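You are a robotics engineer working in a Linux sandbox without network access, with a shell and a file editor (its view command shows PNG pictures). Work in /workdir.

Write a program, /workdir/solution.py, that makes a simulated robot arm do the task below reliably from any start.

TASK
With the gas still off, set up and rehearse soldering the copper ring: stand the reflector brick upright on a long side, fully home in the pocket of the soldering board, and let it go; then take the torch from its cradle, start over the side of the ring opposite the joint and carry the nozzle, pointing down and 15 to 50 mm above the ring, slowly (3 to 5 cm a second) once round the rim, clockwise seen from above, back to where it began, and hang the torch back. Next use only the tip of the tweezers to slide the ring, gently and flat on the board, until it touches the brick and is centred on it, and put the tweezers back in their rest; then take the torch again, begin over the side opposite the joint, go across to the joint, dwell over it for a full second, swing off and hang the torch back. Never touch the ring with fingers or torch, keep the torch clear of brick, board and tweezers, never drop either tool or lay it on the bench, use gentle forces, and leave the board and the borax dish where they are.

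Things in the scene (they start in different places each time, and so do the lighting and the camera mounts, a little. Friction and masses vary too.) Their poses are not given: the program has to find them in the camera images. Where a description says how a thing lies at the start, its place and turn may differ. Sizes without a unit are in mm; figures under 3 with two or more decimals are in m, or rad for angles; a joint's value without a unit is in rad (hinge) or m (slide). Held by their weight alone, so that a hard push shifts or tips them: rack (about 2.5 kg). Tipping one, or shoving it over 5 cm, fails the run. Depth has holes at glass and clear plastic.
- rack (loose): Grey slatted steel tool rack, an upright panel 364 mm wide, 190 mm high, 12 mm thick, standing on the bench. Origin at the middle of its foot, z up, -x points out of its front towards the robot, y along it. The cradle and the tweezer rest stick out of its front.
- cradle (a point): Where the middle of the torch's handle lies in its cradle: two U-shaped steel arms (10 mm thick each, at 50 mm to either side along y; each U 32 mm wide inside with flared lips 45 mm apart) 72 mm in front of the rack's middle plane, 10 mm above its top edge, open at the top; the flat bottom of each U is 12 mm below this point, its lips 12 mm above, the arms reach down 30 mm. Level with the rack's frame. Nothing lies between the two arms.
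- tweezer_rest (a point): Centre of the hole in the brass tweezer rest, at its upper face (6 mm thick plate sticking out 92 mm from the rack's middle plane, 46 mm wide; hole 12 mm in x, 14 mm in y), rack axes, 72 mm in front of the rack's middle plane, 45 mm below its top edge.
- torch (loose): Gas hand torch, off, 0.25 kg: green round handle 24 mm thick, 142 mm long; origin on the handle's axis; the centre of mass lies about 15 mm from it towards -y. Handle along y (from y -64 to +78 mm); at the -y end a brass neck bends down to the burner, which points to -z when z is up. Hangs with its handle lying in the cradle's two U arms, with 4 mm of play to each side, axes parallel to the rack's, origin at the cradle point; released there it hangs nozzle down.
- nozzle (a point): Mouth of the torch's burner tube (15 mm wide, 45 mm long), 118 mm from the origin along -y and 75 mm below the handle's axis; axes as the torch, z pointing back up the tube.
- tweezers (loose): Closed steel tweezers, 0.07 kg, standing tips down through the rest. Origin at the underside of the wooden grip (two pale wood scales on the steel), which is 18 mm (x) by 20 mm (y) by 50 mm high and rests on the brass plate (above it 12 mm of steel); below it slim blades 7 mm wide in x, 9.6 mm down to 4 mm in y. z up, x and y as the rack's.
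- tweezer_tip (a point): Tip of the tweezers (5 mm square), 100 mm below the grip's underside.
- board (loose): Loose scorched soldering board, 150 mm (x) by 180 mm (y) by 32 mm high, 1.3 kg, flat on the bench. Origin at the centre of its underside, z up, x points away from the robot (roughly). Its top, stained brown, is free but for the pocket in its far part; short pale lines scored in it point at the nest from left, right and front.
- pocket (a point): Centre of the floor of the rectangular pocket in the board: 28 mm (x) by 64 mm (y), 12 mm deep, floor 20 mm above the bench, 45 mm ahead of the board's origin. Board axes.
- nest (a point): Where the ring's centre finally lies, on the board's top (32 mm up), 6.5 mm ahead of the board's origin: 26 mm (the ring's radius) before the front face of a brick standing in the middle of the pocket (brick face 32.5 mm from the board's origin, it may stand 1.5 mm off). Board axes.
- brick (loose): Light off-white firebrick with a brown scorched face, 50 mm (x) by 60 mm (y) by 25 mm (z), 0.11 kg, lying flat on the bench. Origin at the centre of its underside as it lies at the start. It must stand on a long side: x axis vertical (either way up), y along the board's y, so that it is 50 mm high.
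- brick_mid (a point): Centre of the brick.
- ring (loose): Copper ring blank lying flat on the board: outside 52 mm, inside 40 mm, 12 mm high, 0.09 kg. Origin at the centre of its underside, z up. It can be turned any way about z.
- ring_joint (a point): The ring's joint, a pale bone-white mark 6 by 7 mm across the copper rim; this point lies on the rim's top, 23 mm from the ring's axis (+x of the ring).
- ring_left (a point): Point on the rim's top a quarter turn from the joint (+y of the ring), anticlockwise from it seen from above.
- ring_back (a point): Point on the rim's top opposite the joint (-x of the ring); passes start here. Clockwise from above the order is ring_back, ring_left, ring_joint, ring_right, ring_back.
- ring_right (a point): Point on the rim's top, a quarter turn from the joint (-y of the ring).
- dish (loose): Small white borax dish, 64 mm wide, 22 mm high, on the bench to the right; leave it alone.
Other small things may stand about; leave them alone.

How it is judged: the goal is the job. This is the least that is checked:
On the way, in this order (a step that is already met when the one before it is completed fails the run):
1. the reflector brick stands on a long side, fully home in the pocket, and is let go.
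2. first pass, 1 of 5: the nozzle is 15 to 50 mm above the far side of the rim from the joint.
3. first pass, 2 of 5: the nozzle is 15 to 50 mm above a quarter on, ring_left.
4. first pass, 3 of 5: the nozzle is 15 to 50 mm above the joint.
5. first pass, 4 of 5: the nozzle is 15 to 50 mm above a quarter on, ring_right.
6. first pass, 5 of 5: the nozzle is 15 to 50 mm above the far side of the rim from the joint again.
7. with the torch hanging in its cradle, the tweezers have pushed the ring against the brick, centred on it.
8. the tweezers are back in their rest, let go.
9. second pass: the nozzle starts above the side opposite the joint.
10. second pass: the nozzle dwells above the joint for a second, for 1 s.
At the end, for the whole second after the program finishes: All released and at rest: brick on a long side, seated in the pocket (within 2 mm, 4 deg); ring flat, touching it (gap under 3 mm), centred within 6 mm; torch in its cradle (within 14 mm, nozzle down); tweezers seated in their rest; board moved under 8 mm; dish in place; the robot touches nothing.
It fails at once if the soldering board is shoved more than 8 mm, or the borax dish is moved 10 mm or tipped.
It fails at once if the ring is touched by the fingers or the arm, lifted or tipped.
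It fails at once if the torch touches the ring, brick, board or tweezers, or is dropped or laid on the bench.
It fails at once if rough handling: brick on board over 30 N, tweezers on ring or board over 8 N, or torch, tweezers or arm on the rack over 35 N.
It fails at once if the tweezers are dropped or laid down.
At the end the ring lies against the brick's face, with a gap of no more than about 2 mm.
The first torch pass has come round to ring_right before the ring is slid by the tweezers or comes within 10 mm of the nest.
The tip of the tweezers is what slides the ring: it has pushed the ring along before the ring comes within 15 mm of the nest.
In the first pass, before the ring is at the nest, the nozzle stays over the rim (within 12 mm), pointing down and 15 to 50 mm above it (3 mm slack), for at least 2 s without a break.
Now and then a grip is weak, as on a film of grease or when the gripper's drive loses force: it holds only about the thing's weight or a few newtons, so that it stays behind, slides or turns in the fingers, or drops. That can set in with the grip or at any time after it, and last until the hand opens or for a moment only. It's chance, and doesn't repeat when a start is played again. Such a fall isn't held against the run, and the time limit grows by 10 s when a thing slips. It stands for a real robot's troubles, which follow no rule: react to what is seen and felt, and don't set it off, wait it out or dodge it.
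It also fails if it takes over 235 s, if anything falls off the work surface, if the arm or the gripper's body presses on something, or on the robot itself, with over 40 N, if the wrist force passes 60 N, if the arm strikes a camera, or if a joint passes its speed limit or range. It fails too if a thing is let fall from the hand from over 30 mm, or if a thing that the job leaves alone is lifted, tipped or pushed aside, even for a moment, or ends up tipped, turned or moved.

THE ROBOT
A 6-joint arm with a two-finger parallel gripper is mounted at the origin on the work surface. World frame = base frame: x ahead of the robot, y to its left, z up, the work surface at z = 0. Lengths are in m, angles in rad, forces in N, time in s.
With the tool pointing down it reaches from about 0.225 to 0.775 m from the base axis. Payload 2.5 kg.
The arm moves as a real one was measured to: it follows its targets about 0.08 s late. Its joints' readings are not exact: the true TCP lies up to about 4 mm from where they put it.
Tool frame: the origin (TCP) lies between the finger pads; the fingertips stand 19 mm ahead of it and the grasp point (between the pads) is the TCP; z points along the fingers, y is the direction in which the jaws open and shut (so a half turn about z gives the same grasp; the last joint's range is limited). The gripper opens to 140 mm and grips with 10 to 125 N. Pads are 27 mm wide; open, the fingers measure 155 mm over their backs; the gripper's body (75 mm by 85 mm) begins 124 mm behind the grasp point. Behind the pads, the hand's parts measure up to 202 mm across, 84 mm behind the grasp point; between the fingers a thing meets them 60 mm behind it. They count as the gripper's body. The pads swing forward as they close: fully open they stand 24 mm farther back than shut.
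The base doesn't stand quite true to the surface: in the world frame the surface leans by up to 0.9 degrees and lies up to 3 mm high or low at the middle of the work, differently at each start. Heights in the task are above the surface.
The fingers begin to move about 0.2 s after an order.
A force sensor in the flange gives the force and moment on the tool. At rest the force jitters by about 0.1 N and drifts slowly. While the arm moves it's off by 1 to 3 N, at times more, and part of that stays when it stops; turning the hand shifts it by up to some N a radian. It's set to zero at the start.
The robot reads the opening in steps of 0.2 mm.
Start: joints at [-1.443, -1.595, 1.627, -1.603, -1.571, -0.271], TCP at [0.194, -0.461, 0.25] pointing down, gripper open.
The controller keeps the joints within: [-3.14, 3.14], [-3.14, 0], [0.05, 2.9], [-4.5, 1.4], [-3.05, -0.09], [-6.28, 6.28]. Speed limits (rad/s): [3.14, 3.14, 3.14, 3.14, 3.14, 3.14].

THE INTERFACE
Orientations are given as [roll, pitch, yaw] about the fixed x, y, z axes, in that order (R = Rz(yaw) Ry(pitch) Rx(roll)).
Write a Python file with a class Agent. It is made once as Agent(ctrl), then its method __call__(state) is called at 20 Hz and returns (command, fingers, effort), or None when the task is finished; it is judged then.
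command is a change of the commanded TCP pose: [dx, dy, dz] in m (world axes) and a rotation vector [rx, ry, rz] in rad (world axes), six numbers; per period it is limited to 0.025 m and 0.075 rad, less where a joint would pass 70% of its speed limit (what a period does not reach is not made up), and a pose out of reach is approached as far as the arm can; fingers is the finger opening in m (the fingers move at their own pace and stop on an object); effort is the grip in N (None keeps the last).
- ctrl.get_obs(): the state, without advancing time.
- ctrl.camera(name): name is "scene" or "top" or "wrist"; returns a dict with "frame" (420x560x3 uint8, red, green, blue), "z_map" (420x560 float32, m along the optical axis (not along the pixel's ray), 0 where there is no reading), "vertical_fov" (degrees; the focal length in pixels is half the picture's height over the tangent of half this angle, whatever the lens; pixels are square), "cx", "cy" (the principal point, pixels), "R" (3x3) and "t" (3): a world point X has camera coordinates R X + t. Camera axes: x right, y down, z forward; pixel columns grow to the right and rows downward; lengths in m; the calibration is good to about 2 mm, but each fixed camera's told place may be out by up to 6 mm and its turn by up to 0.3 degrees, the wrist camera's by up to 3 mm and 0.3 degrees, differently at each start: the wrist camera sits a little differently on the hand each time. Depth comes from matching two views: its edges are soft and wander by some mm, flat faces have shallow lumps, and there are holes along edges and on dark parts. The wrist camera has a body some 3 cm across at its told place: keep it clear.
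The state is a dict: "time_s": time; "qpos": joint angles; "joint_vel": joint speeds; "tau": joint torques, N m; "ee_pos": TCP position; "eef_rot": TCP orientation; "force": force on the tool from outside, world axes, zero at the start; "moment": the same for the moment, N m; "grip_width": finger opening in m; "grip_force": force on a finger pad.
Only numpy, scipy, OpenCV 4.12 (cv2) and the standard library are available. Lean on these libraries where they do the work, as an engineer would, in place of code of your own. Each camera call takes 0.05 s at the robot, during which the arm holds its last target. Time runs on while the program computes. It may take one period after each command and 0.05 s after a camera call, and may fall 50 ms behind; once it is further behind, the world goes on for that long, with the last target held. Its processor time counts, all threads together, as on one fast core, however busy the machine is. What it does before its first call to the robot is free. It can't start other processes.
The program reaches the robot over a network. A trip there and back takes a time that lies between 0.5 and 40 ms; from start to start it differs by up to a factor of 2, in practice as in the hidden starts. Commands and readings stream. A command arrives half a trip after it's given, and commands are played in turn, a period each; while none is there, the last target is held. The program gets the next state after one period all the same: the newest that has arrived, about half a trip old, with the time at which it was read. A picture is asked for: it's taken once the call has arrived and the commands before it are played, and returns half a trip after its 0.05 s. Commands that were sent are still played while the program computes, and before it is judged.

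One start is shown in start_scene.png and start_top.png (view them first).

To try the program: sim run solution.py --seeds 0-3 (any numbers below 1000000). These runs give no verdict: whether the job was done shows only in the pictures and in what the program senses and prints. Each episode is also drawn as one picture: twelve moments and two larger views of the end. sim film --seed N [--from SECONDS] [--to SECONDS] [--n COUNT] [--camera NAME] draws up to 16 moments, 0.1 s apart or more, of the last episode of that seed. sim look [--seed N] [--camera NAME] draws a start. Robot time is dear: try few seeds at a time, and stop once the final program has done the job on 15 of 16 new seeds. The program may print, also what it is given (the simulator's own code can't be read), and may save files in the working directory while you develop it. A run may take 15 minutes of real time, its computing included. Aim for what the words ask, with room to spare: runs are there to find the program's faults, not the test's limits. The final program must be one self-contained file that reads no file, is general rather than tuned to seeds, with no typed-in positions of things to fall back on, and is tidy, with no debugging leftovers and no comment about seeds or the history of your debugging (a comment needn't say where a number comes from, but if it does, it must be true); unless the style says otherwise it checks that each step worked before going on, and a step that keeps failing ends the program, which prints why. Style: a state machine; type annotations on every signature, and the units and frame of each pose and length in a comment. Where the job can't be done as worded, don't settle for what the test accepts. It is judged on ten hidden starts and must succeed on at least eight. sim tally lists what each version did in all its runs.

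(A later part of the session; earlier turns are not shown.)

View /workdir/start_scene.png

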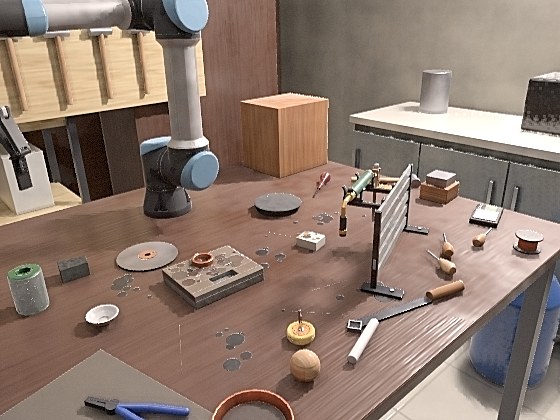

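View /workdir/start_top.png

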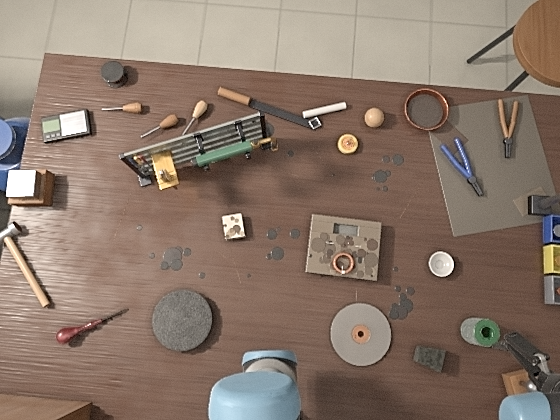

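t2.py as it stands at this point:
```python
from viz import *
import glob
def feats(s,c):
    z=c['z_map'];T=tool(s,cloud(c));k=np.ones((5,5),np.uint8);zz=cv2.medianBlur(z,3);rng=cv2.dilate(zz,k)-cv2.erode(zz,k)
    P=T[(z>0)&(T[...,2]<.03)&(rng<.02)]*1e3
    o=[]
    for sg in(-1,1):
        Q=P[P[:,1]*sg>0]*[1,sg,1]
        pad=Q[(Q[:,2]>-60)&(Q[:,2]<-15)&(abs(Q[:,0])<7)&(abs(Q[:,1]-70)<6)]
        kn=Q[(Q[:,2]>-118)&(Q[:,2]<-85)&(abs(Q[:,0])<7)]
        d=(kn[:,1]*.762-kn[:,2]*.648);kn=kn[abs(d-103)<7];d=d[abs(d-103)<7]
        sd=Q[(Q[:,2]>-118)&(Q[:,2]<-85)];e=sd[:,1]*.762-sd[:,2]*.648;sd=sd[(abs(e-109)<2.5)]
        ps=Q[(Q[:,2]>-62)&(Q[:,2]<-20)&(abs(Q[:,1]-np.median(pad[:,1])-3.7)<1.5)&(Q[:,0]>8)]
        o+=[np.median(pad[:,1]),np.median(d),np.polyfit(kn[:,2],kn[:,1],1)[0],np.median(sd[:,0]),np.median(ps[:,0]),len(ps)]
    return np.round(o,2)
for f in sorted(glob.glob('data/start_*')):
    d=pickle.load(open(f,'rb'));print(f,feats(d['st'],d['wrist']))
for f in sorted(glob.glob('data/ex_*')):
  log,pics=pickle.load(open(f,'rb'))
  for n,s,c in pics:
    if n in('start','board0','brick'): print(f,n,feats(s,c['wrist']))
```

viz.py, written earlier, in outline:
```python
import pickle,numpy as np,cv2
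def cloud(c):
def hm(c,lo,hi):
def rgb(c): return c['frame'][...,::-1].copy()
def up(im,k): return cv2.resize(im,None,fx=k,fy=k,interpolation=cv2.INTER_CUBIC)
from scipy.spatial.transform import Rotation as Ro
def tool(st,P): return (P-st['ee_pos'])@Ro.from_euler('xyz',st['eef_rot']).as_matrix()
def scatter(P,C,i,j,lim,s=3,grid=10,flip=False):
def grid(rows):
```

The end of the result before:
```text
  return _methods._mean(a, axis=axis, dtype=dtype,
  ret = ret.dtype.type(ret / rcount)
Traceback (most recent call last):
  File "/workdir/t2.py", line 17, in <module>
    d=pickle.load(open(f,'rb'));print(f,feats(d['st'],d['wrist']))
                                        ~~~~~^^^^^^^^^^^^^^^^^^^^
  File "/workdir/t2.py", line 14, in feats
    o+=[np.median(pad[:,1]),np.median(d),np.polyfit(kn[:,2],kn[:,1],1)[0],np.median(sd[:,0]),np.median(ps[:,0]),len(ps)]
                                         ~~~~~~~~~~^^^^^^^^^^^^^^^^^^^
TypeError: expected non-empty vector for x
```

```bash
cd /workdir; sed -i 's/d-103)<7/d-115)<6/g' t2.py; python3 t2.py
```

```text
data/start_28087.pkl [ 72.41 119.77   1.28  11.99  13.29  39.    67.68 113.06   1.    12.18  13.65 124.  ]
data/start_40434.pkl [ 70.65 113.26  -0.44  13.71  14.8   52.    69.7  112.74   0.84  14.06  15.46 112.  ]
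data/start_4363.pkl [ 69.93 118.91  -0.16  11.16  12.54  72.    70.38 115.4    0.91  11.53  13.07 130.  ]
data/start_46.pkl [ 69.7  120.63   3.09  15.53  17.14  44.    70.13 113.99   0.88  15.35  16.77 126.  ]
data/start_4679.pkl [ 70.73 119.02  -0.72  13.11  14.39  51.    69.71 115.11   0.96  13.13  14.54 130.  ]
data/start_51361.pkl [ 70.19 120.14   3.32  11.16  12.2   79.    70.02 114.11   0.94  10.87  12.4  127.  ]
data/ex_28087.pkl start [ 72.46 119.74   1.34  12.03  13.23  55.    67.75 113.03   0.99  12.21  13.66 118.  ]
data/ex_28087.pkl board0 [ 72.35 119.63   1.28  12.03  13.24  74.    67.73 113.03   1.    12.21  13.54 129.  ]
data/ex_28087.pkl brick [ 72.41 119.61   1.39  12.03  13.28  62.    67.72 113.02   1.    12.12  13.54 126.  ]
data/ex_4363.pkl start [ 69.94 118.67   0.89  11.18  12.68  65.    70.3  115.32   0.93  11.54  13.02 138.  ]
data/ex_4363.pkl board0 [ 69.97 118.03   1.1   11.19  12.65  59.    70.38 115.33   0.9   11.45  13.   147.  ]
data/ex_4363.pkl brick [ 69.86 118.15   0.81  11.14  12.48  74.    70.43 115.32   0.89  11.48  13.06 150.  ]
data/ex_51361.pkl start [ 70.09 120.15   3.36  11.11  12.34  79.    70.07 114.11   0.93  10.88  12.39 123.  ]
data/ex_51361.pkl board0 [ 70.14 119.4    2.53  11.06  12.29  85.    69.92 114.09   0.91  10.92  12.49 143.  ]
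data/ex_51361.pkl brick [ 70.17 120.34   2.42  11.17  12.28  77.    70.04 114.13   0.9   10.81  12.37 135.  ]
/workdir/t2.py:14: RankWarning: Polyfit may be poorly conditioned
  o+=[np.median(pad[:,1]),np.median(d),np.polyfit(kn[:,2],kn[:,1],1)[0],np.median(sd[:,0]),np.median(ps[:,0]),len(ps)]
```

```bash
cd /workdir; cat > p1.py <<'E'
"""Set up and rehearse soldering a copper ring: a state machine for a 6-joint arm.

Units: lengths in m, angles in rad, forces in N, times in s, unless a comment says px.
A Pose is a 4x4 matrix that takes points from a thing's own frame to the world frame (the
robot's base), unless a comment names another frame. "Hand frame" is the tool frame: origin at
the TCP, z along the fingers, y along the jaws' travel, the wrist camera on the +x side.
"""
from __future__ import annotations

import itertools
from collections import Counter, deque
from dataclasses import dataclass
from enum import Enum, auto
from functools import cached_property
from typing import Any, Callable, Generator, Iterable, Sequence, TypeVar

import cv2
import numpy as np
from numpy.linalg import inv, norm
from scipy.ndimage import map_coordinates, uniform_filter1d
from scipy.optimize import least_squares
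from scipy.spatial import cKDTree
from scipy.spatial.transform import Rotation

T = TypeVar("T")
Array = np.ndarray
Pose = np.ndarray
Triple = Sequence[float]
Steps = Generator[Array, None, T]  # yields one 6-number command a period, then returns a T


class Trouble(Exception):
    """A step did not work."""


class Slipped(Trouble):
    """The held thing has moved in the fingers."""


class Lost(Trouble):
    """The thing is neither in the fingers nor where it was thought to be."""


# ------------------------------------------------------------------------------------ geometry

def shift(x: float = 0.0, y: float = 0.0, z: float = 0.0) -> Pose:
    """A pure translation, m."""
    pose = np.eye(4)
    pose[:3, 3] = x, y, z
    return pose


def turn(x: float = 0.0, y: float = 0.0, z: float = 0.0) -> Pose:
    """A pure rotation, given as a rotation vector, rad."""
    pose = np.eye(4)
    pose[:3, :3] = cv2.Rodrigues(np.array([x, y, z], float))[0]
    return pose


def frame(origin: Triple, z_axis: Array, x_hint: Array) -> Pose:
    """The pose at `origin` (m) with this z axis and its x axis as near `x_hint` as can be."""
    z_axis = z_axis / norm(z_axis)
    y_axis = np.cross(z_axis, x_hint)
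    y_axis /= norm(y_axis)
    pose = shift(*origin)
    pose[:3, :3] = np.c_[np.cross(y_axis, z_axis), y_axis, z_axis]
    return pose


def apply(pose: Pose, points: Array | Triple) -> Array:
    """Points (..., 3), m, carried from the pose's own frame to its parent frame."""
    return np.asarray(points) @ pose[:3, :3].T + pose[:3, 3]


def apart(a: Pose, b: Pose) -> tuple[float, float]:
    """Distance (m) and angle (rad) between two poses in the same frame."""
    angle = Rotation.from_matrix(a[:3, :3].T @ b[:3, :3]).magnitude()
    return float(norm(a[:3, 3] - b[:3, 3])), float(angle)


def heading(angle: float) -> Array:
    """The unit vector in the xy plane at this angle (rad) from x."""
    return np.array([np.cos(angle), np.sin(angle), 0.0])


def bearing(vector: Array) -> float:
    """The angle (rad) from x of a vector's xy part."""
    return float(np.arctan2(vector[1], vector[0]))


def thin(points: Array, spacing: float) -> Array:
    """One of the points (m) from each grid cell of this size (m)."""
    cells = np.floor(points / spacing).astype(np.int64) @ np.array([1, 1 << 16, 1 << 32])
    return points[np.unique(cells, return_index=True)[1]]


@dataclass(frozen=True)
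class Shape:
    """A union of boxes and round rods, in a thing's own frame, m."""

    boxes: Sequence[tuple[Triple, Triple]] = ()  # lowest and highest corner
    rods: Sequence[tuple[Triple, Triple, float]] = ()  # the two ends and the radius
    creases: Sequence[tuple[Triple, Triple]] = ()  # boxes whose edges show in a colour picture

    def distance(self, points: Array) -> Array:
        """Signed distance (m) of each point from the surface; negative inside."""
        excesses = [np.maximum(low - points, points - high) for low, high in self.boxes]
        for start, end, radius in self.rods:
            axis = np.subtract(end, start)
            length = norm(axis)
            along = (points - start) @ axis / length
            across = norm(points - start - np.outer(along, axis / length), axis=1)
            excesses.append(np.c_[np.maximum(-along, along - length), across - radius])
        return np.min([norm(np.maximum(e, 0), axis=1) + np.minimum(e.max(axis=1), 0)
                       for e in excesses], axis=0)

    @cached_property
    def bounds(self) -> Array:
        """Lowest and highest corner of a box round the whole shape, m."""
        corners = [corner for box in self.boxes for corner in box]
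        corners += [np.add(end, side * rod[2]) for rod in self.rods for end in rod[:2]
                    for side in (-1, 1)]
        return np.array([np.min(corners, axis=0), np.max(corners, axis=0)])

    def near(self, points: Array, reach: float) -> Array:
        """Mask of the points that lie inside the shape or within `reach` (m) of it."""
        mask = np.all((points > self.bounds[0] - reach) & (points < self.bounds[1] + reach), axis=1)
        mask[mask] = self.distance(points[mask]) < reach
        return mask

    @cached_property
    def skin(self) -> Array:
        """Points just under the surface, a few mm apart, m."""
        cells = np.meshgrid(*[np.arange(low + 0.001, high, 0.002) for low, high in self.bounds.T])
        points = np.stack(cells, axis=-1).reshape(-1, 3)
        return thin(points[np.abs(self.distance(points) + 0.0012) < 0.0012], 0.004)

    @cached_property
    def edges(self) -> tuple[Array, Array]:
        """Points along the creases (m) and the edge's direction at each."""
        points, directions = [], []
        for (low, high), axis in itertools.product(self.creases, range(3)):
            choices = [sorted({a, b}) for a, b in zip(low, high)]
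            choices[axis] = np.arange(low[axis] + 0.003, high[axis] - 0.002, 0.003)
            for point in itertools.product(*choices):
                points.append(point)
                directions.append(np.eye(3)[axis])
        return np.reshape(points, (-1, 3)), np.reshape(directions, (-1, 3))


# ------------------------------------------------------------------- the things' shapes, in m

# Board frame: centre of the underside, x away from the robot, z up.
BOARD_TOP = 0.032
POCKET_DEPTH = 0.012
BOARD = Shape(boxes=[((-0.075, -0.09, 0), (0.075, 0.09, BOARD_TOP))],
              creases=[((-0.075, -0.09, BOARD_TOP), (0.075, 0.09, BOARD_TOP)),
                       ((0.031, -0.032, BOARD_TOP), (0.059, 0.032, BOARD_TOP))])

# Brick frame: origin at its centre, axes along the 50, 60 and 25 mm sides.
BRICK_HALF = np.array([0.025, 0.030, 0.0125])
BRICK = Shape(boxes=[(-BRICK_HALF, BRICK_HALF)], creases=[(-BRICK_HALF, BRICK_HALF)])
BRICK_FLIPS = [np.eye(4), turn(x=np.pi), turn(y=np.pi), turn(z=np.pi)]  # these look alike
# The seated brick in the board frame: x up, +z facing the ring.
SEAT = shift(0.045, 0, BOARD_TOP - POCKET_DEPTH + BRICK_HALF[0]) @ turn(y=-np.pi / 2)

RING_RADIUS = 0.026  # outside
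RIM_RADIUS = 0.023  # middle of the wall
RIM_TOP = BOARD_TOP + 0.012  # board frame

# Rack frame: middle of the foot, -x out of the front, z up.
CRADLE = shift(-0.072, -0.060, 0.200)  # the hanging torch in the rack frame
REST = shift(-0.072, 0.090, 0.145)  # the resting tweezers in the rack frame
RACK = Shape(
    boxes=[((-0.0025, -0.17, 0.02), (0.0025, 0.17, 0.19)),  # panel
           ((-0.092, 0.067, 0.139), (0, 0.113, 0.145)),  # plate of the rest
           *[((-0.006, y - 0.006, 0), (0.006, y + 0.006, 0.19)) for y in (-0.17, 0.17)],  # posts
           *[((-0.092, y - 0.005, 0.17), (0, y + 0.005, 0.18)) for y in (-0.11, -0.01)],  # arms
           *[((x - 0.004, y - 0.005, 0.18), (x + 0.004, y + 0.005, 0.212))  # lips
             for x in (-0.093, -0.051) for y in (-0.11, -0.01)]],
    creases=[((-0.092, 0.067, 0.145), (0, 0.113, 0.145))])

# Torch frame: origin on the handle's axis, y along it, the burner pointing to -z.
NOZZLE = shift(0, -0.118, -0.075)
TORCH_BALANCE = -0.015  # y of the centre of mass
TORCH = Shape(rods=[((0, -0.064, 0), (0, 0.078, 0), 0.012),  # handle
                    ((0, -0.082, 0), (0, -0.064, 0), 0.009),  # valve
                    ((0, -0.074, 0), (0, -0.074, 0.019), 0.0065),  # knob
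                    ((0, -0.112, 0), (0, -0.082, 0), 0.005),  # neck
                    ((0, -0.111, 0), (0, -0.118, -0.030), 0.005),  # bend
                    ((0, -0.118, -0.030), (0, -0.118, -0.075), 0.0075)])  # burner

# Tweezers frame: origin at the underside of the grip, z up.
TIP = shift(0, 0, -0.100)
TIP_HALF = 0.0025
TWEEZERS = Shape(boxes=[((-0.009, -0.010, 0), (0.009, 0.010, 0.050)),  # grip
                        ((-0.005, -0.004, 0.050), (0.005, 0.004, 0.062)),  # steel above it
                        ((-0.0035, -0.0043, -0.035), (0.0035, 0.0043, 0)),  # blades
                        ((-0.0035, -0.0033, -0.070), (0.0035, 0.0033, -0.035)),
                        ((-0.003, -0.0025, -0.100), (0.003, 0.0025, -0.070))])

for _shape in (BOARD, BRICK, RACK, TORCH, TWEEZERS):
    _shape.skin  # sampled once here, before the clock runs


# ------------------------------------------------------------------------------------ the robot

PERIOD = 0.05
FULL_OPENING = 0.14
PAD_HALF = 0.0136  # hand frame x of a pad's side
DOWN = turn(x=np.pi)  # the hand pointing down, its camera towards +x


def fingertip(opening: float) -> float:
    """Hand frame z (m) of the fingertips: they swing back on 0.1 m links as the jaws open."""
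    return 0.019 - 0.1 * (1 - float(np.sqrt(1 - (opening / 0.2 - 0.05) ** 2)))


def hand_shape(opening: float) -> Shape:
    """Fingers, links, body and camera in the hand frame, m."""
    tip, inner = fingertip(opening), opening / 2
    span = max(inner + 0.031, 0.063)
    return Shape(boxes=[
        ((-PAD_HALF, inner, tip - 0.07), (PAD_HALF, inner + 0.008, tip)),
        ((-PAD_HALF, -inner - 0.008, tip - 0.07), (PAD_HALF, -inner, tip)),
        ((-PAD_HALF, inner, tip - 0.07), (PAD_HALF, inner + 0.014, tip - 0.03)),
        ((-PAD_HALF, -inner - 0.014, tip - 0.07), (PAD_HALF, -inner, tip - 0.03)),
        ((-0.019, -span, -0.17), (0.019, span, tip - 0.068)),
        ((-0.038, -0.043, -0.225), (0.038, 0.043, -0.124)),
        ((0.03, -0.02, -0.23), (0.097, 0.045, -0.19))])


def wrist_shape(hand: Pose) -> Shape | None:
    """The arm's wrist in the world frame (m) for this hand pose; None if that is out of reach."""
    side_offset, wrist_link, shoulder_height = 0.1333, 0.0997, 0.1625
    centre = apply(hand, (0, 0, -0.3246))
    if norm(centre[:2]) < 0.24:
        return None
    side = heading(bearing(centre) - np.arcsin(side_offset / norm(centre[:2])) + np.pi / 2)
    link = np.cross(hand[:3, 2], side)
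    if norm(link) < 0.35:
        return None
    bend = centre - wrist_link * link / norm(link)
    forearm_end = bend - side_offset * side
    if norm(forearm_end[:2]) < 0.16 or norm(forearm_end - (0, 0, shoulder_height)) > 0.8:
        return None
    return Shape(rods=[(apply(hand, (0, 0, -0.225)), apply(hand, (0, 0, -0.38)), 0.05),
                       (centre, bend, 0.055), (bend + 0.055 * side, forearm_end, 0.06)])


def to_coords(hand: Pose, last_yaw: float) -> Array:
    """A hand pose as x, y, z (m), yaw and a horizontal lean vector (rad), all in world axes.

    A short turn from `last_yaw` goes the near way; a long one unwinds the last joint.
    """
    axis = np.cross((0, 0, -1), hand[:3, 2])
    lean = axis * np.arctan2(norm(axis), -hand[2, 2]) / max(norm(axis), 1e-9)
    yaw = bearing((turn(*-lean) @ hand)[:3, 0])
    step = (yaw - last_yaw + np.pi) % (2 * np.pi) - np.pi
    return np.r_[hand[:3, 3], last_yaw + step if abs(step) < 2.0 else yaw, lean[:2]]


def from_coords(coords: Array) -> Pose:
    """The inverse of to_coords."""
    return shift(*coords[:3]) @ turn(*coords[4:]) @ turn(z=coords[3]) @ DOWN


# -------------------------------------------------------------------------------------- vision

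class View:
    """One colour and depth picture with its camera's pose (world frame, m)."""

    def __init__(self, shot: dict[str, Any], camera: Pose) -> None:
        self.camera = camera
        self.colour = shot["frame"].astype(np.float32)
        self.depth = shot["z_map"]
        rows, columns = self.depth.shape
        self.focal = rows / 2 / np.tan(np.radians(shot["vertical_fov"]) / 2)  # px
        self.centre = np.array([shot["cx"], shot["cy"]])  # px
        v, u = np.mgrid[:rows, :columns]
        rays = np.dstack([(u - shot["cx"]) / self.focal, (v - shot["cy"]) / self.focal,
                          np.ones_like(self.depth)])
        self.points = apply(camera, rays * self.depth[..., None])  # per pixel, world frame
        window = np.ones((3, 3), np.uint8)
        self.nearest = cv2.erode(np.where(self.depth > 0, self.depth, np.float32(9)), window)
        spread = cv2.dilate(self.depth, window) - self.nearest
        self.solid = (self.depth > 0) & (spread < 0.045 * self.depth)  # not on a depth jump
        self.cloud = self.points[self.solid]

    def leave_out(self, shape: Shape, pose: Pose, reach: float) -> None:
        """Drop from the cloud what lies within `reach` (m) of this shape."""
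        self.cloud = self.cloud[~shape.near(apply(inv(pose), self.cloud), reach)]

    def project(self, points: Array) -> tuple[Array, Array]:
        """Pixel (column, row) and depth (m) of world points."""
        local = apply(inv(self.camera), points)
        return local[:, :2] / local[:, 2:] * self.focal + self.centre, local[:, 2]

    def beyond(self, points: Array) -> Array:
        """How far (m) behind each world point the seen surface lies; nan outside the picture."""
        pixels, depth = self.project(points)
        return map_coordinates(self.nearest, pixels.T[::-1], order=0, cval=np.nan) - depth

    def colours(self, pixels: Array) -> Array:
        """Red, green and blue at an (n, m, 2) array of pixel positions."""
        return cv2.remap(self.colour, pixels.astype(np.float32), None, cv2.INTER_LINEAR,
                         borderMode=cv2.BORDER_REPLICATE)

    def match_edges(self, shape: Shape, pose: Pose, reach: float) -> tuple[Array, Array, Array]:
        """Pair the shape's unhidden edge points with colour edges up to `reach` (px) away.

        Returns those points (shape's frame, m), the edges' normals and the pixels found.
        """
        points, directions = shape.edges
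        shown = self.beyond(apply(pose, points)) > -0.006
        points, directions = points[shown], directions[shown]
        if not len(points):
            return points, np.zeros((0, 2)), np.zeros((0, 2))
        pixels = self.project(apply(pose, points))[0]
        along = self.project(apply(pose, points + 0.001 * directions))[0] - pixels
        along /= norm(along, axis=1, keepdims=True)
        normals = along[:, ::-1] * (-1, 1)
        offsets = np.arange(-reach, reach + 0.1, 0.25)
        line = pixels[:, None] + offsets[:, None] * normals[:, None]
        contrast = norm(sum(self.colours(line + (k * along + 0.8 * normals)[:, None])
                            - self.colours(line + (k * along - 0.8 * normals)[:, None])
                            for k in (-1, 0, 1)), axis=2) / 3
        best = np.argmax(contrast * np.exp(-0.5 * (offsets / reach) ** 2), axis=1)
        rows = np.flatnonzero(contrast[np.arange(len(best)), best] > 15)
        return points[rows], normals[rows], line[rows, best[rows]]

    def fit(self, shape: Shape, guess: Pose, free: Sequence[int] = range(6),
            axes: Pose | None = None, gates: Sequence[float] = (0.008, 0.004, 0.003)) -> Pose:
        """The world pose near `guess` at which the shape best fits the depth and the edges.

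        `free` picks from three shifts and three turns along `axes` (default: the shape's own).
        Each round uses the points within its gate (m) of the shape.
        """
        free = list(free)
        basis = np.eye(4)
        if axes is not None:
            basis[:3, :3] = guess[:3, :3].T @ axes[:3, :3]
        cloud = self.cloud[shape.near(apply(inv(guess), self.cloud), 3 * gates[0])]

        def moved(change: Array) -> Pose:
            full = np.zeros(6)
            full[free] = change
            return guess @ basis @ shift(*full[:3] * 0.001) @ turn(*full[3:] * 0.02) @ basis.T

        def misfit(change: Array) -> Array:
            pose = moved(change)
            off_surface = shape.distance(apply(inv(pose), points)) / (gate / 4)
            off_edge = np.sum((self.project(apply(pose, on_edge))[0] - pixels) * normals, axis=1)
            return np.r_[off_surface, off_edge / (gate * 200), 0.05 * change]

        change = np.zeros(len(free))
        for gate in gates:
            points = cloud[np.abs(shape.distance(apply(inv(moved(change)), cloud))) < gate]
            points = points[::len(points) // 500 + 1]
            on_edge, normals, pixels = self.match_edges(shape, moved(change), gate * 750)
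            change = least_squares(misfit, change, loss="cauchy", max_nfev=10, xtol=1e-3,
                                   ftol=1e-4).x
        return moved(change)

    def agreement(self, shape: Shape, pose: Pose) -> float:
        """0 to 1: how much of the shape's unhidden surface is seen where this pose puts it."""
        beyond = self.beyond(apply(pose, shape.skin))
        seen, missing = np.sum(np.abs(beyond) < 0.006), np.sum(beyond > 0.008)
        return float(seen / (seen + missing + 5))

    def best_fit(self, shape: Shape, guesses: Iterable[Pose], free: Sequence[int] = range(6),
                 axes: Pose | None = None) -> Pose:
        """Of the fits from several rough world poses, the one that explains the picture best."""
        def merit(pose: Pose) -> float:
            local = apply(inv(pose), self.cloud[::3])
            on_surface = np.sum(shape.distance(local[shape.near(local, 0.002)]) > -0.002)
            return on_surface * self.agreement(shape, pose) ** 3

        rough = [self.fit(shape, guess, free, axes, (0.016, 0.007)) for guess in guesses]
        return self.fit(shape, max(rough, key=merit), free, axes)

    def blobs(self, mask: Array) -> list[Array]:
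        """Pixel masks of the connected parts of a pixel mask, largest first."""
        clean = cv2.medianBlur((mask & (self.depth > 0)).astype(np.uint8), 3)
        _, labels, stats, _ = cv2.connectedComponentsWithStats(clean)
        areas = stats[:, cv2.CC_STAT_AREA]
        return [(labels == i) & mask & (self.depth > 0)
                for i in np.argsort(-areas) if i and areas[i] > 30]


ON_BENCH = (0, 1, 2, 5)  # the freedoms of a thing that stands level


def footprint(points: Array) -> tuple[Pose, Array]:
    """The smallest rectangle round the points' xy, m, in their frame.

    Returns its pose (x along the short side, away from the robot) and its two side lengths.
    """
    centre, sides, degrees = cv2.minAreaRect(points[:, :2].astype(np.float32))
    yaw = np.radians(degrees) + (np.pi / 2 if sides[0] > sides[1] else 0)
    if heading(yaw)[:2] @ centre < 0:
        yaw += np.pi
    return shift(*centre) @ turn(z=yaw), np.sort(sides)


def in_reach(points: Array) -> Array:
    """Mask of the world points (m) that lie in the arm's working ring."""
    radius = norm(points[..., :2], axis=-1)
    return (radius > 0.22) & (radius < 0.82)


def find_bench(view: View) -> Pose:
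    """A frame on the work surface under the world's origin, z along the surface's normal."""
    points = view.cloud[in_reach(view.cloud) & (np.abs(view.cloud[:, 2]) < 0.025)][::20]
    a, b, c = least_squares(lambda k: points[:, :2] @ k[:2] + k[2] - points[:, 2], np.zeros(3),
                            loss="cauchy", f_scale=0.002).x
    return frame((0, 0, c), np.array([-a, -b, 1]), heading(0))


def find_slab(view: View, bench: Pose, size: Triple, floor: float, brightness: float,
              name: str) -> Pose:
    """World pose of the underside of the flat block nearest to `size` (m) in a view from above.

    Only what rises over `floor` (m) and is brighter than `brightness` times the average counts.
    """
    points = apply(inv(bench), view.points)
    heights = points[..., 2]
    found = []
    for blob in view.blobs((heights > floor) & (heights < 0.06) & in_reach(view.points)):
        pose, sides = footprint(points[blob])
        middle = norm(points[blob][:, :2] - pose[:2, 3], axis=1) < size[0] / 4
        error = norm(sides / size[:2] - 1) + abs(np.median(heights[blob]) / size[2] - 1)
        if middle.sum() > 10 and np.median(view.colour[blob]) > brightness * np.median(view.colour):
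            found.append((error, pose))
    if not found or min(error for error, _ in found) > 0.6:
        raise Trouble(f"the {name} is not to be seen")
    return bench @ min(found, key=lambda entry: entry[0])[1]


def find_rack(view: View, bench: Pose) -> Pose:
    """Rough world pose of the rack in a view from above."""
    points = apply(inv(bench), view.points)
    for blob in view.blobs((points[..., 2] > 0.13) & (points[..., 2] < 0.23)):
        pose, (deep, wide) = footprint(points[blob])
        if 0.32 < wide < 0.42 and deep < 0.17:
            guess = bench @ pose @ shift(deep / 2 - 0.012)
            return view.fit(RACK, guess, (0, 1, 5), gates=(0.02, 0.012, 0.008))
    raise Trouble("the rack is not to be seen")


def find_ring(view: View, board: Pose) -> Array:
    """The ring's centre in the board frame (m), at the height of its rim."""
    points = apply(inv(board), view.cloud)
    rim = points[(np.abs(points[:, 2] - RIM_TOP) < 0.003) & (np.abs(points[:, 1]) < 0.09)
                 & (points[:, 0] > -0.085) & (points[:, 0] < 0.035), :2]
    if len(rim) > 100:
        result = least_squares(lambda c: norm(rim - c, axis=1) - RIM_RADIUS,
                               np.median(rim, axis=0), loss="cauchy", f_scale=0.003)
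        if np.mean(np.abs(result.fun) < 0.004) > 0.7:
            return np.r_[result.x, RIM_TOP]
    raise Trouble("the ring is not to be seen on the board")


def find_joint(view: View, board: Pose, ring: Array) -> float:
    """Bearing (rad, board frame) of the pale joint mark from the ring's centre."""
    angles = np.radians(np.arange(0, 360, 2))
    spokes = np.array([heading(angle) for angle in angles])
    circles = [apply(board, ring + (RIM_RADIUS + step) * spokes) for step in (-0.001, 0, 0.001)]
    colour = view.colours(np.array([view.project(circle)[0] for circle in circles])).mean(axis=0)
    paleness = colour[:, 2] / (colour[:, 0] + 10)
    shown = np.abs(view.beyond(circles[1])) < 0.008
    paleness[~shown] = np.median(paleness)
    paleness = uniform_filter1d(paleness, 5, mode="wrap")
    contrast = paleness - np.maximum(np.roll(paleness, 9), np.roll(paleness, -9))
    if contrast.max() < 0.08:
        raise Trouble("the ring's joint is not to be seen")
    return float(angles[np.argmax(contrast)])


def camera_error(view: View, hand: Pose) -> Array:
    """How far (m, hand frame) the wrist camera's told place is out, from the wide open fingers."""
    x, y, z = apply(inv(hand), view.cloud).T
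    beside_pad = (z > -0.06) & (z < -0.018)
    faces = [np.median(y[beside_pad & (np.abs(x) < 0.007) & (np.abs(y - side) < 0.006)])
             for side in (-FULL_OPENING / 2, FULL_OPENING / 2)]
    dy = np.mean(faces)
    pad_side = beside_pad & (x > 0.008) & (np.abs(np.abs(y - dy) - 0.0738) < 0.0015)
    dx = np.median(x[pad_side]) - PAD_HALF
    slant = 0.762 * (y - dy) - 0.648 * z - 0.1144  # height over the back of the +y inner link
    on_link = (z > -0.118) & (z < -0.085) & (np.abs(x) < 0.007) & (np.abs(slant) < 0.005)
    error = np.array([dx, dy, -np.median(slant[on_link]) / 0.648])
    if not norm(error) < 0.008:
        raise Trouble("the fingers are not where the wrist camera should see them")
    return error


def camera_pose(shot: dict[str, Any]) -> Pose:
    """The told world pose (m) of the camera that took this picture."""
    to_camera = shift(*shot["t"])
    to_camera[:3, :3] = shot["R"]
    return inv(to_camera)
E
cat > t3.py <<'E'
import time,glob,pickle
t=time.time();from p1 import *;print('import',time.time()-t)
import viz
def tp(st): return shift(*st['ee_pos'])@turn(*Rotation.from_euler('xyz',st['eef_rot']).as_rotvec())
def d(P): return np.r_[P[:3,3]*1e3,np.degrees(Rotation.from_matrix(P[:3,:3]).as_euler('xyz'))].round(2)
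def draw(v,shape,P,im,k=3):
    for q in v.project(apply(P,shape.edges[0] if len(shape.edges[0]) and shape is not RACK else shape.skin))[0]: cv2.circle(im,tuple(((q+.5)*k-.5).round().astype(int)),1,(255,0,0),-1)
if __name__=='__main__':
  ims=[]
  for f in sorted(glob.glob('data/ex_*')):
    log,pics=pickle.load(open(f,'rb'));D={n:(s,c) for n,s,c in pics}
    s,c=D['start'];t=time.time();top=View(c['top'],camera_pose(c['top']));bench=find_bench(top)
    board=find_slab(top,bench,(.15,.18,.032),.025,0,'board');brick=find_slab(top,bench,(.05,.06,.025),.014,1.25,'brick')@shift(z=.0125);rack=find_rack(top,bench)
    e=camera_error(View(c['wrist'],camera_pose(c['wrist'])),tp(s));print(f,'t',time.time()-t,'err',e*1e3);print(' top',d(bench),d(board),d(brick),d(rack))
    def V(n):
        s,c=D[n];h=tp(s);v=View(c['wrist'],h@shift(*-e)@inv(h)@camera_pose(c['wrist']));v.leave_out(hand_shape(s['grip_width']),h,.003);return v
    for n in('board0','board90','w0.14','w0.06','w0'):
        t=time.time();v=V(n);t1=time.time();b=v.fit(BOARD,board,gates=(.016,.008,.004,.003));r=find_ring(v,b)
        try:j=np.degrees(find_joint(v,b,r))
        except Trouble: j=None
        print(' ',n,d(b),r*1e3,j,v.agreement(BOARD,b),round(t1-t,3),round(time.time()-t1,3))
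        if n=='board0': im=viz.up(viz.rgb(D[n][1]['wrist']),3);draw(v,BOARD,b,im);ims.append([im[300:950,450:1150]])
    v=V('brick');t=time.time();b=v.best_fit(BRICK,[brick,brick@turn(z=np.pi/2)],ON_BENCH);print('  brick',d(b),v.agreement(BRICK,b),time.time()-t)
    for n in('torch','tweez','rackfront'):
        v=V(n);t=time.time();r=v.fit(RACK,rack,ON_BENCH,gates=(.016,.008,.004,.003));to=v.fit(TORCH,r@CRADLE);tw=v.fit(TWEEZERS,r@REST,ON_BENCH)
        print(' ',n,d(r),d(inv(r@CRADLE)@to),d(inv(r@REST)@tw),np.round([v.agreement(RACK,r),v.agreement(TORCH,to),v.agreement(TWEEZERS,tw),time.time()-t],2))
        if n=='torch':
            im=viz.up(viz.rgb(D[n][1]['wrist']),3);draw(v,TORCH,to,im);draw(v,TWEEZERS,tw,im)
            for q in v.project(apply(r,RACK.edges[0]))[0]: cv2.circle(im,tuple(((q+.5)*3-.5).round().astype(int)),1,(255,0,0),-1)
            ims[-1].append(im[0:1000,500:1000])
  cv2.imwrite('m.png',viz.grid([[i[0] for i in ims],[i[1] for i in ims]]))
E
OMP_NUM_THREADS=1 python3 t3.py
```

View /workdir/m.png

```text
import 2.332399368286133
data/ex_28087.pkl t 0.43020153045654297 err [-0.1262 -2.3493 -0.6039]
 top [0.   0.   7.87 0.24 0.82 0.  ] [ 507.89 -139.47    0.01    0.14    0.84   -6.65] [457.32 122.55  14.32   0.74  -0.42 103.3 ] [615.37 351.49   0.51   0.57   0.64  25.21]
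  board0 [ 509.98 -150.86   -0.62   -0.43    1.26   -6.95] [-39.7443  -3.895   44.    ] 270.0 0.9407772979642196 0.051 0.098
  board90 [ 510.27 -151.03   -0.58   -0.36    1.05   -7.  ] [-40.0853  -4.496   44.    ] 272.0 0.9510869565217391 0.052 0.103
  w0.14 [ 510.28 -151.03   -0.53   -0.38    0.95   -7.01] [-40.1807  -4.5763  44.    ] 272.0 0.9523234761617381 0.054 0.102
  w0.06 [ 510.24 -151.01   -0.45   -0.31    1.02   -7.01] [-40.1514  -4.3958  44.    ] 272.0 0.9453513129879347 0.052 0.091
  w0 [ 510.29 -150.97   -0.51   -0.28    0.95   -7.03] [-40.0254  -4.4063  44.    ] 272.0 0.9402092675635276 0.054 0.087
  brick [462.08 112.4   12.02   0.72  -0.46 105.98] 0.9770642201834863 0.11586618423461914
  torch [620.87 338.71   2.86   0.57   0.64  25.19] [ 4.95  1.98 -4.4  -0.29  0.4  -0.14] [ 2.4   2.98 -6.3   0.    0.   -1.98] [0.47 0.97 0.63 0.36]
  tweez [620.25 340.8   -2.39   0.57   0.64  25.14] [ 5.52 -0.21  1.46 -0.27 -0.01  0.47] [-0.45 -2.52 -0.13  0.    0.    5.62] [0.5  0.94 0.38 0.33]
  rackfront [619.48 340.8    2.64   0.57   0.64  25.29] [ 5.41 -0.2  -4.2  -0.37  0.16  0.1 ] [ 1.4  -0.44 -5.9   0.    0.   -4.57] [0.53 0.97 0.36 0.43]
data/ex_4363.pkl t 0.4260413646697998 err [-0.7162  0.176  -1.1812]
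 top [0.   0.   5.76 0.54 0.09 0.  ] [ 516.66 -209.48    3.      0.52    0.17   -8.56] [428.71  31.07  17.9    0.1   -0.54  88.37] [622.32 259.22   7.26   0.54  -0.05  14.61]
  board0 [ 510.55 -210.96   -0.87    0.48    0.77   -8.54] [-24.3946   1.4141  44.    ] 332.0 0.9416365824308063 0.048 0.095
  board90 [ 510.96 -211.55   -0.81    0.36    0.22   -8.55] [-24.5325   1.0603  44.    ] 332.0 0.9463532248342374 0.061 0.098
  w0.14 [ 510.92 -211.53   -0.82    0.42    0.31   -8.55] [-24.6727   1.1332  44.    ] 332.0 0.9492753623188406 0.05 0.103
  w0.06 [ 510.86 -211.69   -0.79    0.33    0.38   -8.47] [-24.6193   1.3874  44.    ] 330.0 0.940708604483008 0.047 0.088
  w0 [ 510.91 -211.82   -0.83    0.36    0.23   -8.52] [-24.5894   1.2549  44.    ] 332.0 0.9319455564451561 0.042 0.091
  brick [421.46  28.97  12.95   0.06  -0.54  93.26] 0.9768518518518519 0.1035304069519043
  torch [619.35 252.76   8.04   0.54  -0.05  14.66] [-0.39  6.51 -5.07 -0.19 -3.89 -0.01] [-1.69  3.3  -6.71  0.    0.    1.93] [0.9  0.91 0.65 0.36]
  tweez [619.76 254.52   8.5    0.54  -0.05  14.6 ] [-0.59  4.17 -4.91 -0.04 -0.02 -0.21] [ 2.54 -1.61 -6.12  0.    0.   -4.87] [0.96 0.95 0.56 0.34]
  rackfront [618.87 255.23   7.75   0.54  -0.05  14.55] [ 0.02  4.02 -5.16 -0.12  3.92 -0.07] [-3.3  -1.41 -5.99  0.    0.   -0.96] [0.96 0.9  0.41 0.4 ]
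data/ex_51361.pkl t 0.41867804527282715 err [-1.1998 -0.0138  0.4437]
 top [ 0.    0.    1.56  0.62 -0.31 -0.  ] [ 530.68 -109.26    3.29    0.56   -0.4     8.85] [455.98  71.85  17.33   0.42   0.55 -79.78] [650.97 295.28   8.29   0.5   -0.48  16.67]
  board0 [ 522.73 -111.48   -3.12    0.18    0.19    8.52] [-21.8949   6.7798  44.    ] 244.0 0.9427339901477833 0.045 0.087
  board90 [ 521.96 -111.5    -2.94    0.41    0.17    8.46] [-22.5629   6.6614  44.    ] 244.0 0.9507692307692308 0.058 0.092
  w0.14 [ 521.94 -111.51   -2.97    0.35    0.27    8.47] [-22.5867   6.5482  44.    ] 244.0 0.9492354740061162 0.048 0.086
  w0.06 [ 521.94 -111.54   -2.97    0.39    0.17    8.5 ] [-22.3027   6.6502  44.    ] 244.0 0.9427191166321601 0.044 0.095
  w0 [ 521.98 -111.72   -3.06    0.31    0.2     8.36] [-22.5148   6.6431  44.    ] 244.0 0.9381679389312977 0.058 0.091
  brick [449.    66.54  10.57   0.42   0.55 -79.38] 0.9765258215962441 0.11708259582519531
  torch [648.27 287.72   6.85   0.51  -0.46  15.1 ] [ 0.73  5.17 -4.82 -0.24  5.45 -0.17] [-1.98  2.87 -6.28  0.    0.    0.2 ] [0.89 0.84 0.59 0.4 ]
  tweez [648.17 289.5    7.72   0.51  -0.46  15.12] [ 0.52  2.31 -4.82  0.02  0.    0.19] [-3.52 -1.34 -5.91  0.    0.    2.46] [0.96 0.96 0.47 0.28]
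  rackfront [648.77 289.54   7.06   0.51  -0.46  15.14] [ 0.5   1.82 -4.38 -0.44 -1.88  0.07] [-3.66 -1.95 -5.86  0.    0.    2.75] [0.96 0.97 0.29 0.39]
```

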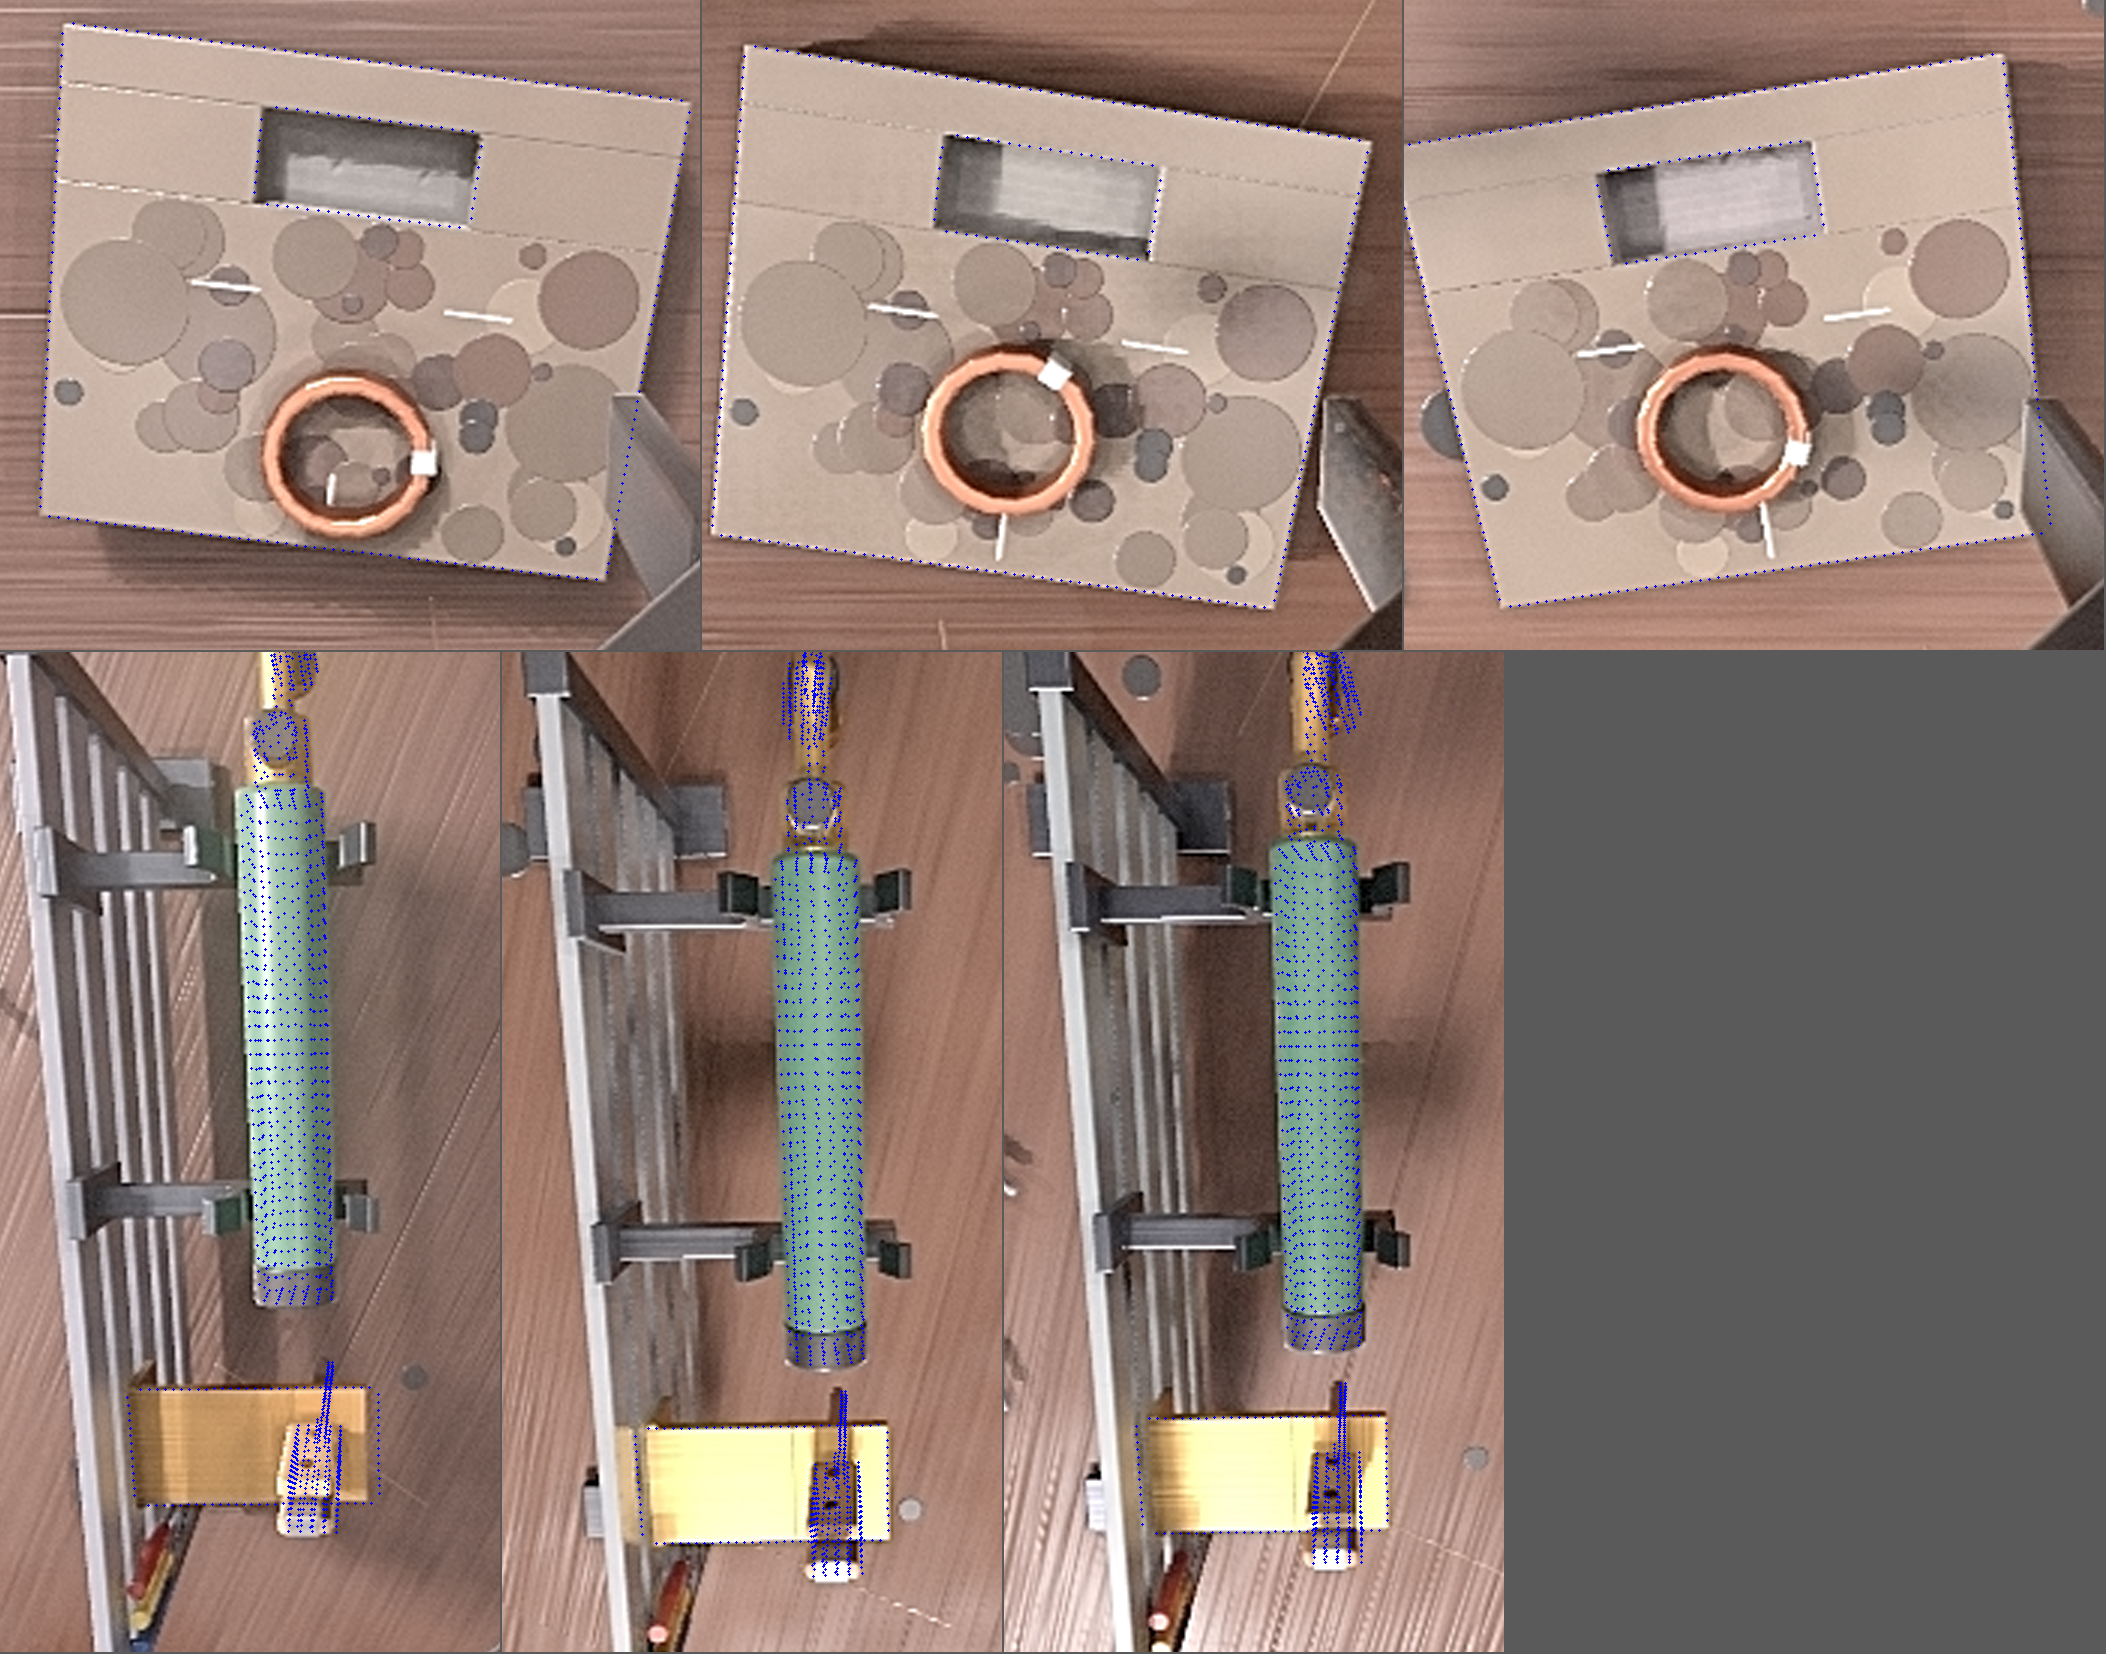

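```bash
cd /workdir; python3 - <<'E'
s=open('p1.py').read()
s=s.replace('''        excesses = [np.maximum(low - points, points - high) for low, high in self.boxes]
        for start''','''        lows, highs = np.reshape(self.boxes, (-1, 2, 3, 1)).transpose(1, 2, 0, 3)
        columns = np.ascontiguousarray(points.T)[:, None]
        excesses = [np.maximum(lows - columns, columns - highs)]
        for start''')
s=s.replace('''            excesses.append(np.c_[np.maximum(-along, along - length), across - radius])
        return np.min([norm(np.maximum(e, 0), axis=1) + np.minimum(e.max(axis=1), 0)
                       for e in excesses], axis=0)
''','''            excesses.append(np.array([[np.maximum(-along, along - length)], [across - radius]]))
        return np.vstack([norm(np.maximum(e, 0), axis=0) + np.minimum(e.max(axis=0), 0)
                          for e in excesses]).min(axis=0)

    def facing(self, eye: Array) -> Shape:
        """The shape with its boxes cut down to the faces that look towards this point (m)."""
        faces = []
        for box, axis in itertools.product(np.reshape(self.boxes, (-1, 2, 3)), range(3)):
            if not box[0, axis] <= eye[axis] <= box[1, axis]:
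                faces.append(box.copy())
                faces[-1][:, axis] = np.clip(eye[axis], *box[:, axis])
        return Shape(np.array(faces), self.rods)
''')
s=s.replace("off_surface = shape.distance(","off_surface = front.distance(")
s=s.replace("points = cloud[np.abs(shape.distance(apply","points = cloud[np.abs(front.distance(apply")
s=s.replace("""3 * gates[0])]
""","""2 * gates[0])]
        cloud = cloud[::len(cloud) // 2500 + 1]
        front = shape.facing(apply(inv(guess), self.camera[:3, 3]))
""")
s=s.replace("(0.003, 0.0025, -0.070))])","(0.003, 0.0025, -0.070))],\n                 creases=[((-0.009, -0.010, 0), (0.009, 0.010, 0.050))])")
open('p1.py','w').write(s)
E
OMP_NUM_THREADS=1 python3 t3.py | grep -v '  w0'
```

```text
import 1.2146847248077393
data/ex_28087.pkl t 0.27266502380371094 err [-0.1262 -2.3493 -0.6039]
 top [0.   0.   7.87 0.24 0.82 0.  ] [ 507.89 -139.47    0.01    0.14    0.84   -6.65] [457.32 122.55  14.32   0.74  -0.42 103.3 ] [619.06 353.42   0.47   0.57   0.64  25.41]
  board0 [ 509.99 -150.85   -0.67   -0.42    1.17   -6.96] [-39.6766  -3.9173  44.    ] 270.0 0.9407407407407408 0.024 0.041
  board90 [ 510.28 -151.03   -0.56   -0.35    0.95   -7.01] [-40.0247  -4.4957  44.    ] 272.0 0.9510869565217391 0.025 0.041
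  brick [462.02 112.25  12.01   0.72  -0.46 106.13] 0.9769585253456221 0.0702810287475586
  torch [624.09 342.84  -2.84   0.57   0.64  25.2 ] [ 0.27 -0.02  1.25 -0.47  0.43  0.06] [ 0.46  0.63 -0.55  0.    0.   -1.49] [0.96 0.97 0.9  0.11]
  tweez [624.73 342.9   -2.34   0.57   0.64  25.18] [ 0.53 -0.15  1.36 -0.27  0.    0.42] [-0.82 -0.77 -0.39  0.    0.   12.78] [0.98 0.94 0.73 0.12]
  rackfront [623.96 342.73  -3.     0.57   0.64  25.18] [ 0.74 -0.29  1.36 -0.31 -6.02  0.2 ] [-1.57  0.39 -0.48  0.    0.   -1.13] [0.97 0.97 0.59 0.12]
data/ex_4363.pkl t 0.26460695266723633 err [-0.7162  0.176  -1.1812]
 top [0.   0.   5.76 0.54 0.09 0.  ] [ 516.66 -209.48    3.      0.52    0.17   -8.56] [428.71  31.07  17.9    0.1   -0.54  88.37] [623.81 259.7    7.26   0.55  -0.05  14.11]
  board0 [ 510.51 -210.99   -0.86    0.45    0.79   -8.55] [-24.3716   1.4201  44.    ] 332.0 0.9416365824308063 0.023 0.039
  board90 [ 510.95 -211.57   -0.75    0.35    0.18   -8.57] [-24.4989   1.0725  44.    ] 330.0 0.945750452079566 0.025 0.041
  brick [421.48  29.01  13.02   0.06  -0.54  93.21] 0.9769585253456221 0.06502890586853027
  torch [618.59 255.45   2.29   0.54  -0.05  14.69] [-0.22  3.04  0.66 -0.14  0.33 -0.09] [-0.1   0.68 -0.92 -0.    0.   -0.51] [0.98 0.97 0.82 0.12]
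  tweez [619.6  255.19   2.91   0.54  -0.05  14.65] [-0.58  3.68  0.78 -0.1  -0.01 -0.02] [-1.63 -1.6  -0.77  0.    0.    5.61] [0.98 0.96 0.61 0.11]
  rackfront [618.73 255.22   1.93   0.54  -0.05  14.51] [ 0.35  3.91  0.69 -0.15 -3.07  0.17] [-1.81  0.25 -0.26  0.    0.   -2.77] [0.97 0.97 0.6  0.12]
data/ex_51361.pkl t 0.27843523025512695 err [-1.1998 -0.0138  0.4437]
 top [ 0.    0.    1.56  0.62 -0.31 -0.  ] [ 530.68 -109.26    3.29    0.56   -0.4     8.85] [455.98  71.85  17.33   0.42   0.55 -79.78] [653.17 295.26   8.3    0.51  -0.47  15.55]
  board0 [ 522.72 -111.5    -3.16    0.24    0.18    8.51] [-21.8807   6.8223  44.    ] 244.0 0.9422249539028887 0.028 0.043
  board90 [ 521.95 -111.51   -2.97    0.35    0.24    8.46] [-22.5941   6.6112  44.    ] 244.0 0.9507389162561576 0.03 0.049
  brick [449.04  66.58  10.59   0.42   0.55 -79.39] 0.9765258215962441 0.0767056941986084
  torch [647.57 290.22   1.09   0.51  -0.46  15.18] [ 0.8   1.53  0.92 -0.11  1.37 -0.15] [ 0.47  0.55 -0.27  0.    0.   -1.29] [0.97 0.97 0.94 0.16]
  tweez [648.02 290.11   1.88   0.51  -0.46  15.18] [ 0.33  1.94  1.02 -0.11  0.01 -0.1 ] [ -1.04  -0.96  -0.27   0.     0.   -11.93] [0.98 0.96 0.52 0.14]
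  rackfront [648.71 289.69   1.64   0.51  -0.46  15.14] [ 0.62  1.84  0.95 -0.4   0.16  0.02] [-2.81  0.42 -0.48  0.    0.    5.17] [0.97 0.98 0.46 0.16]
```

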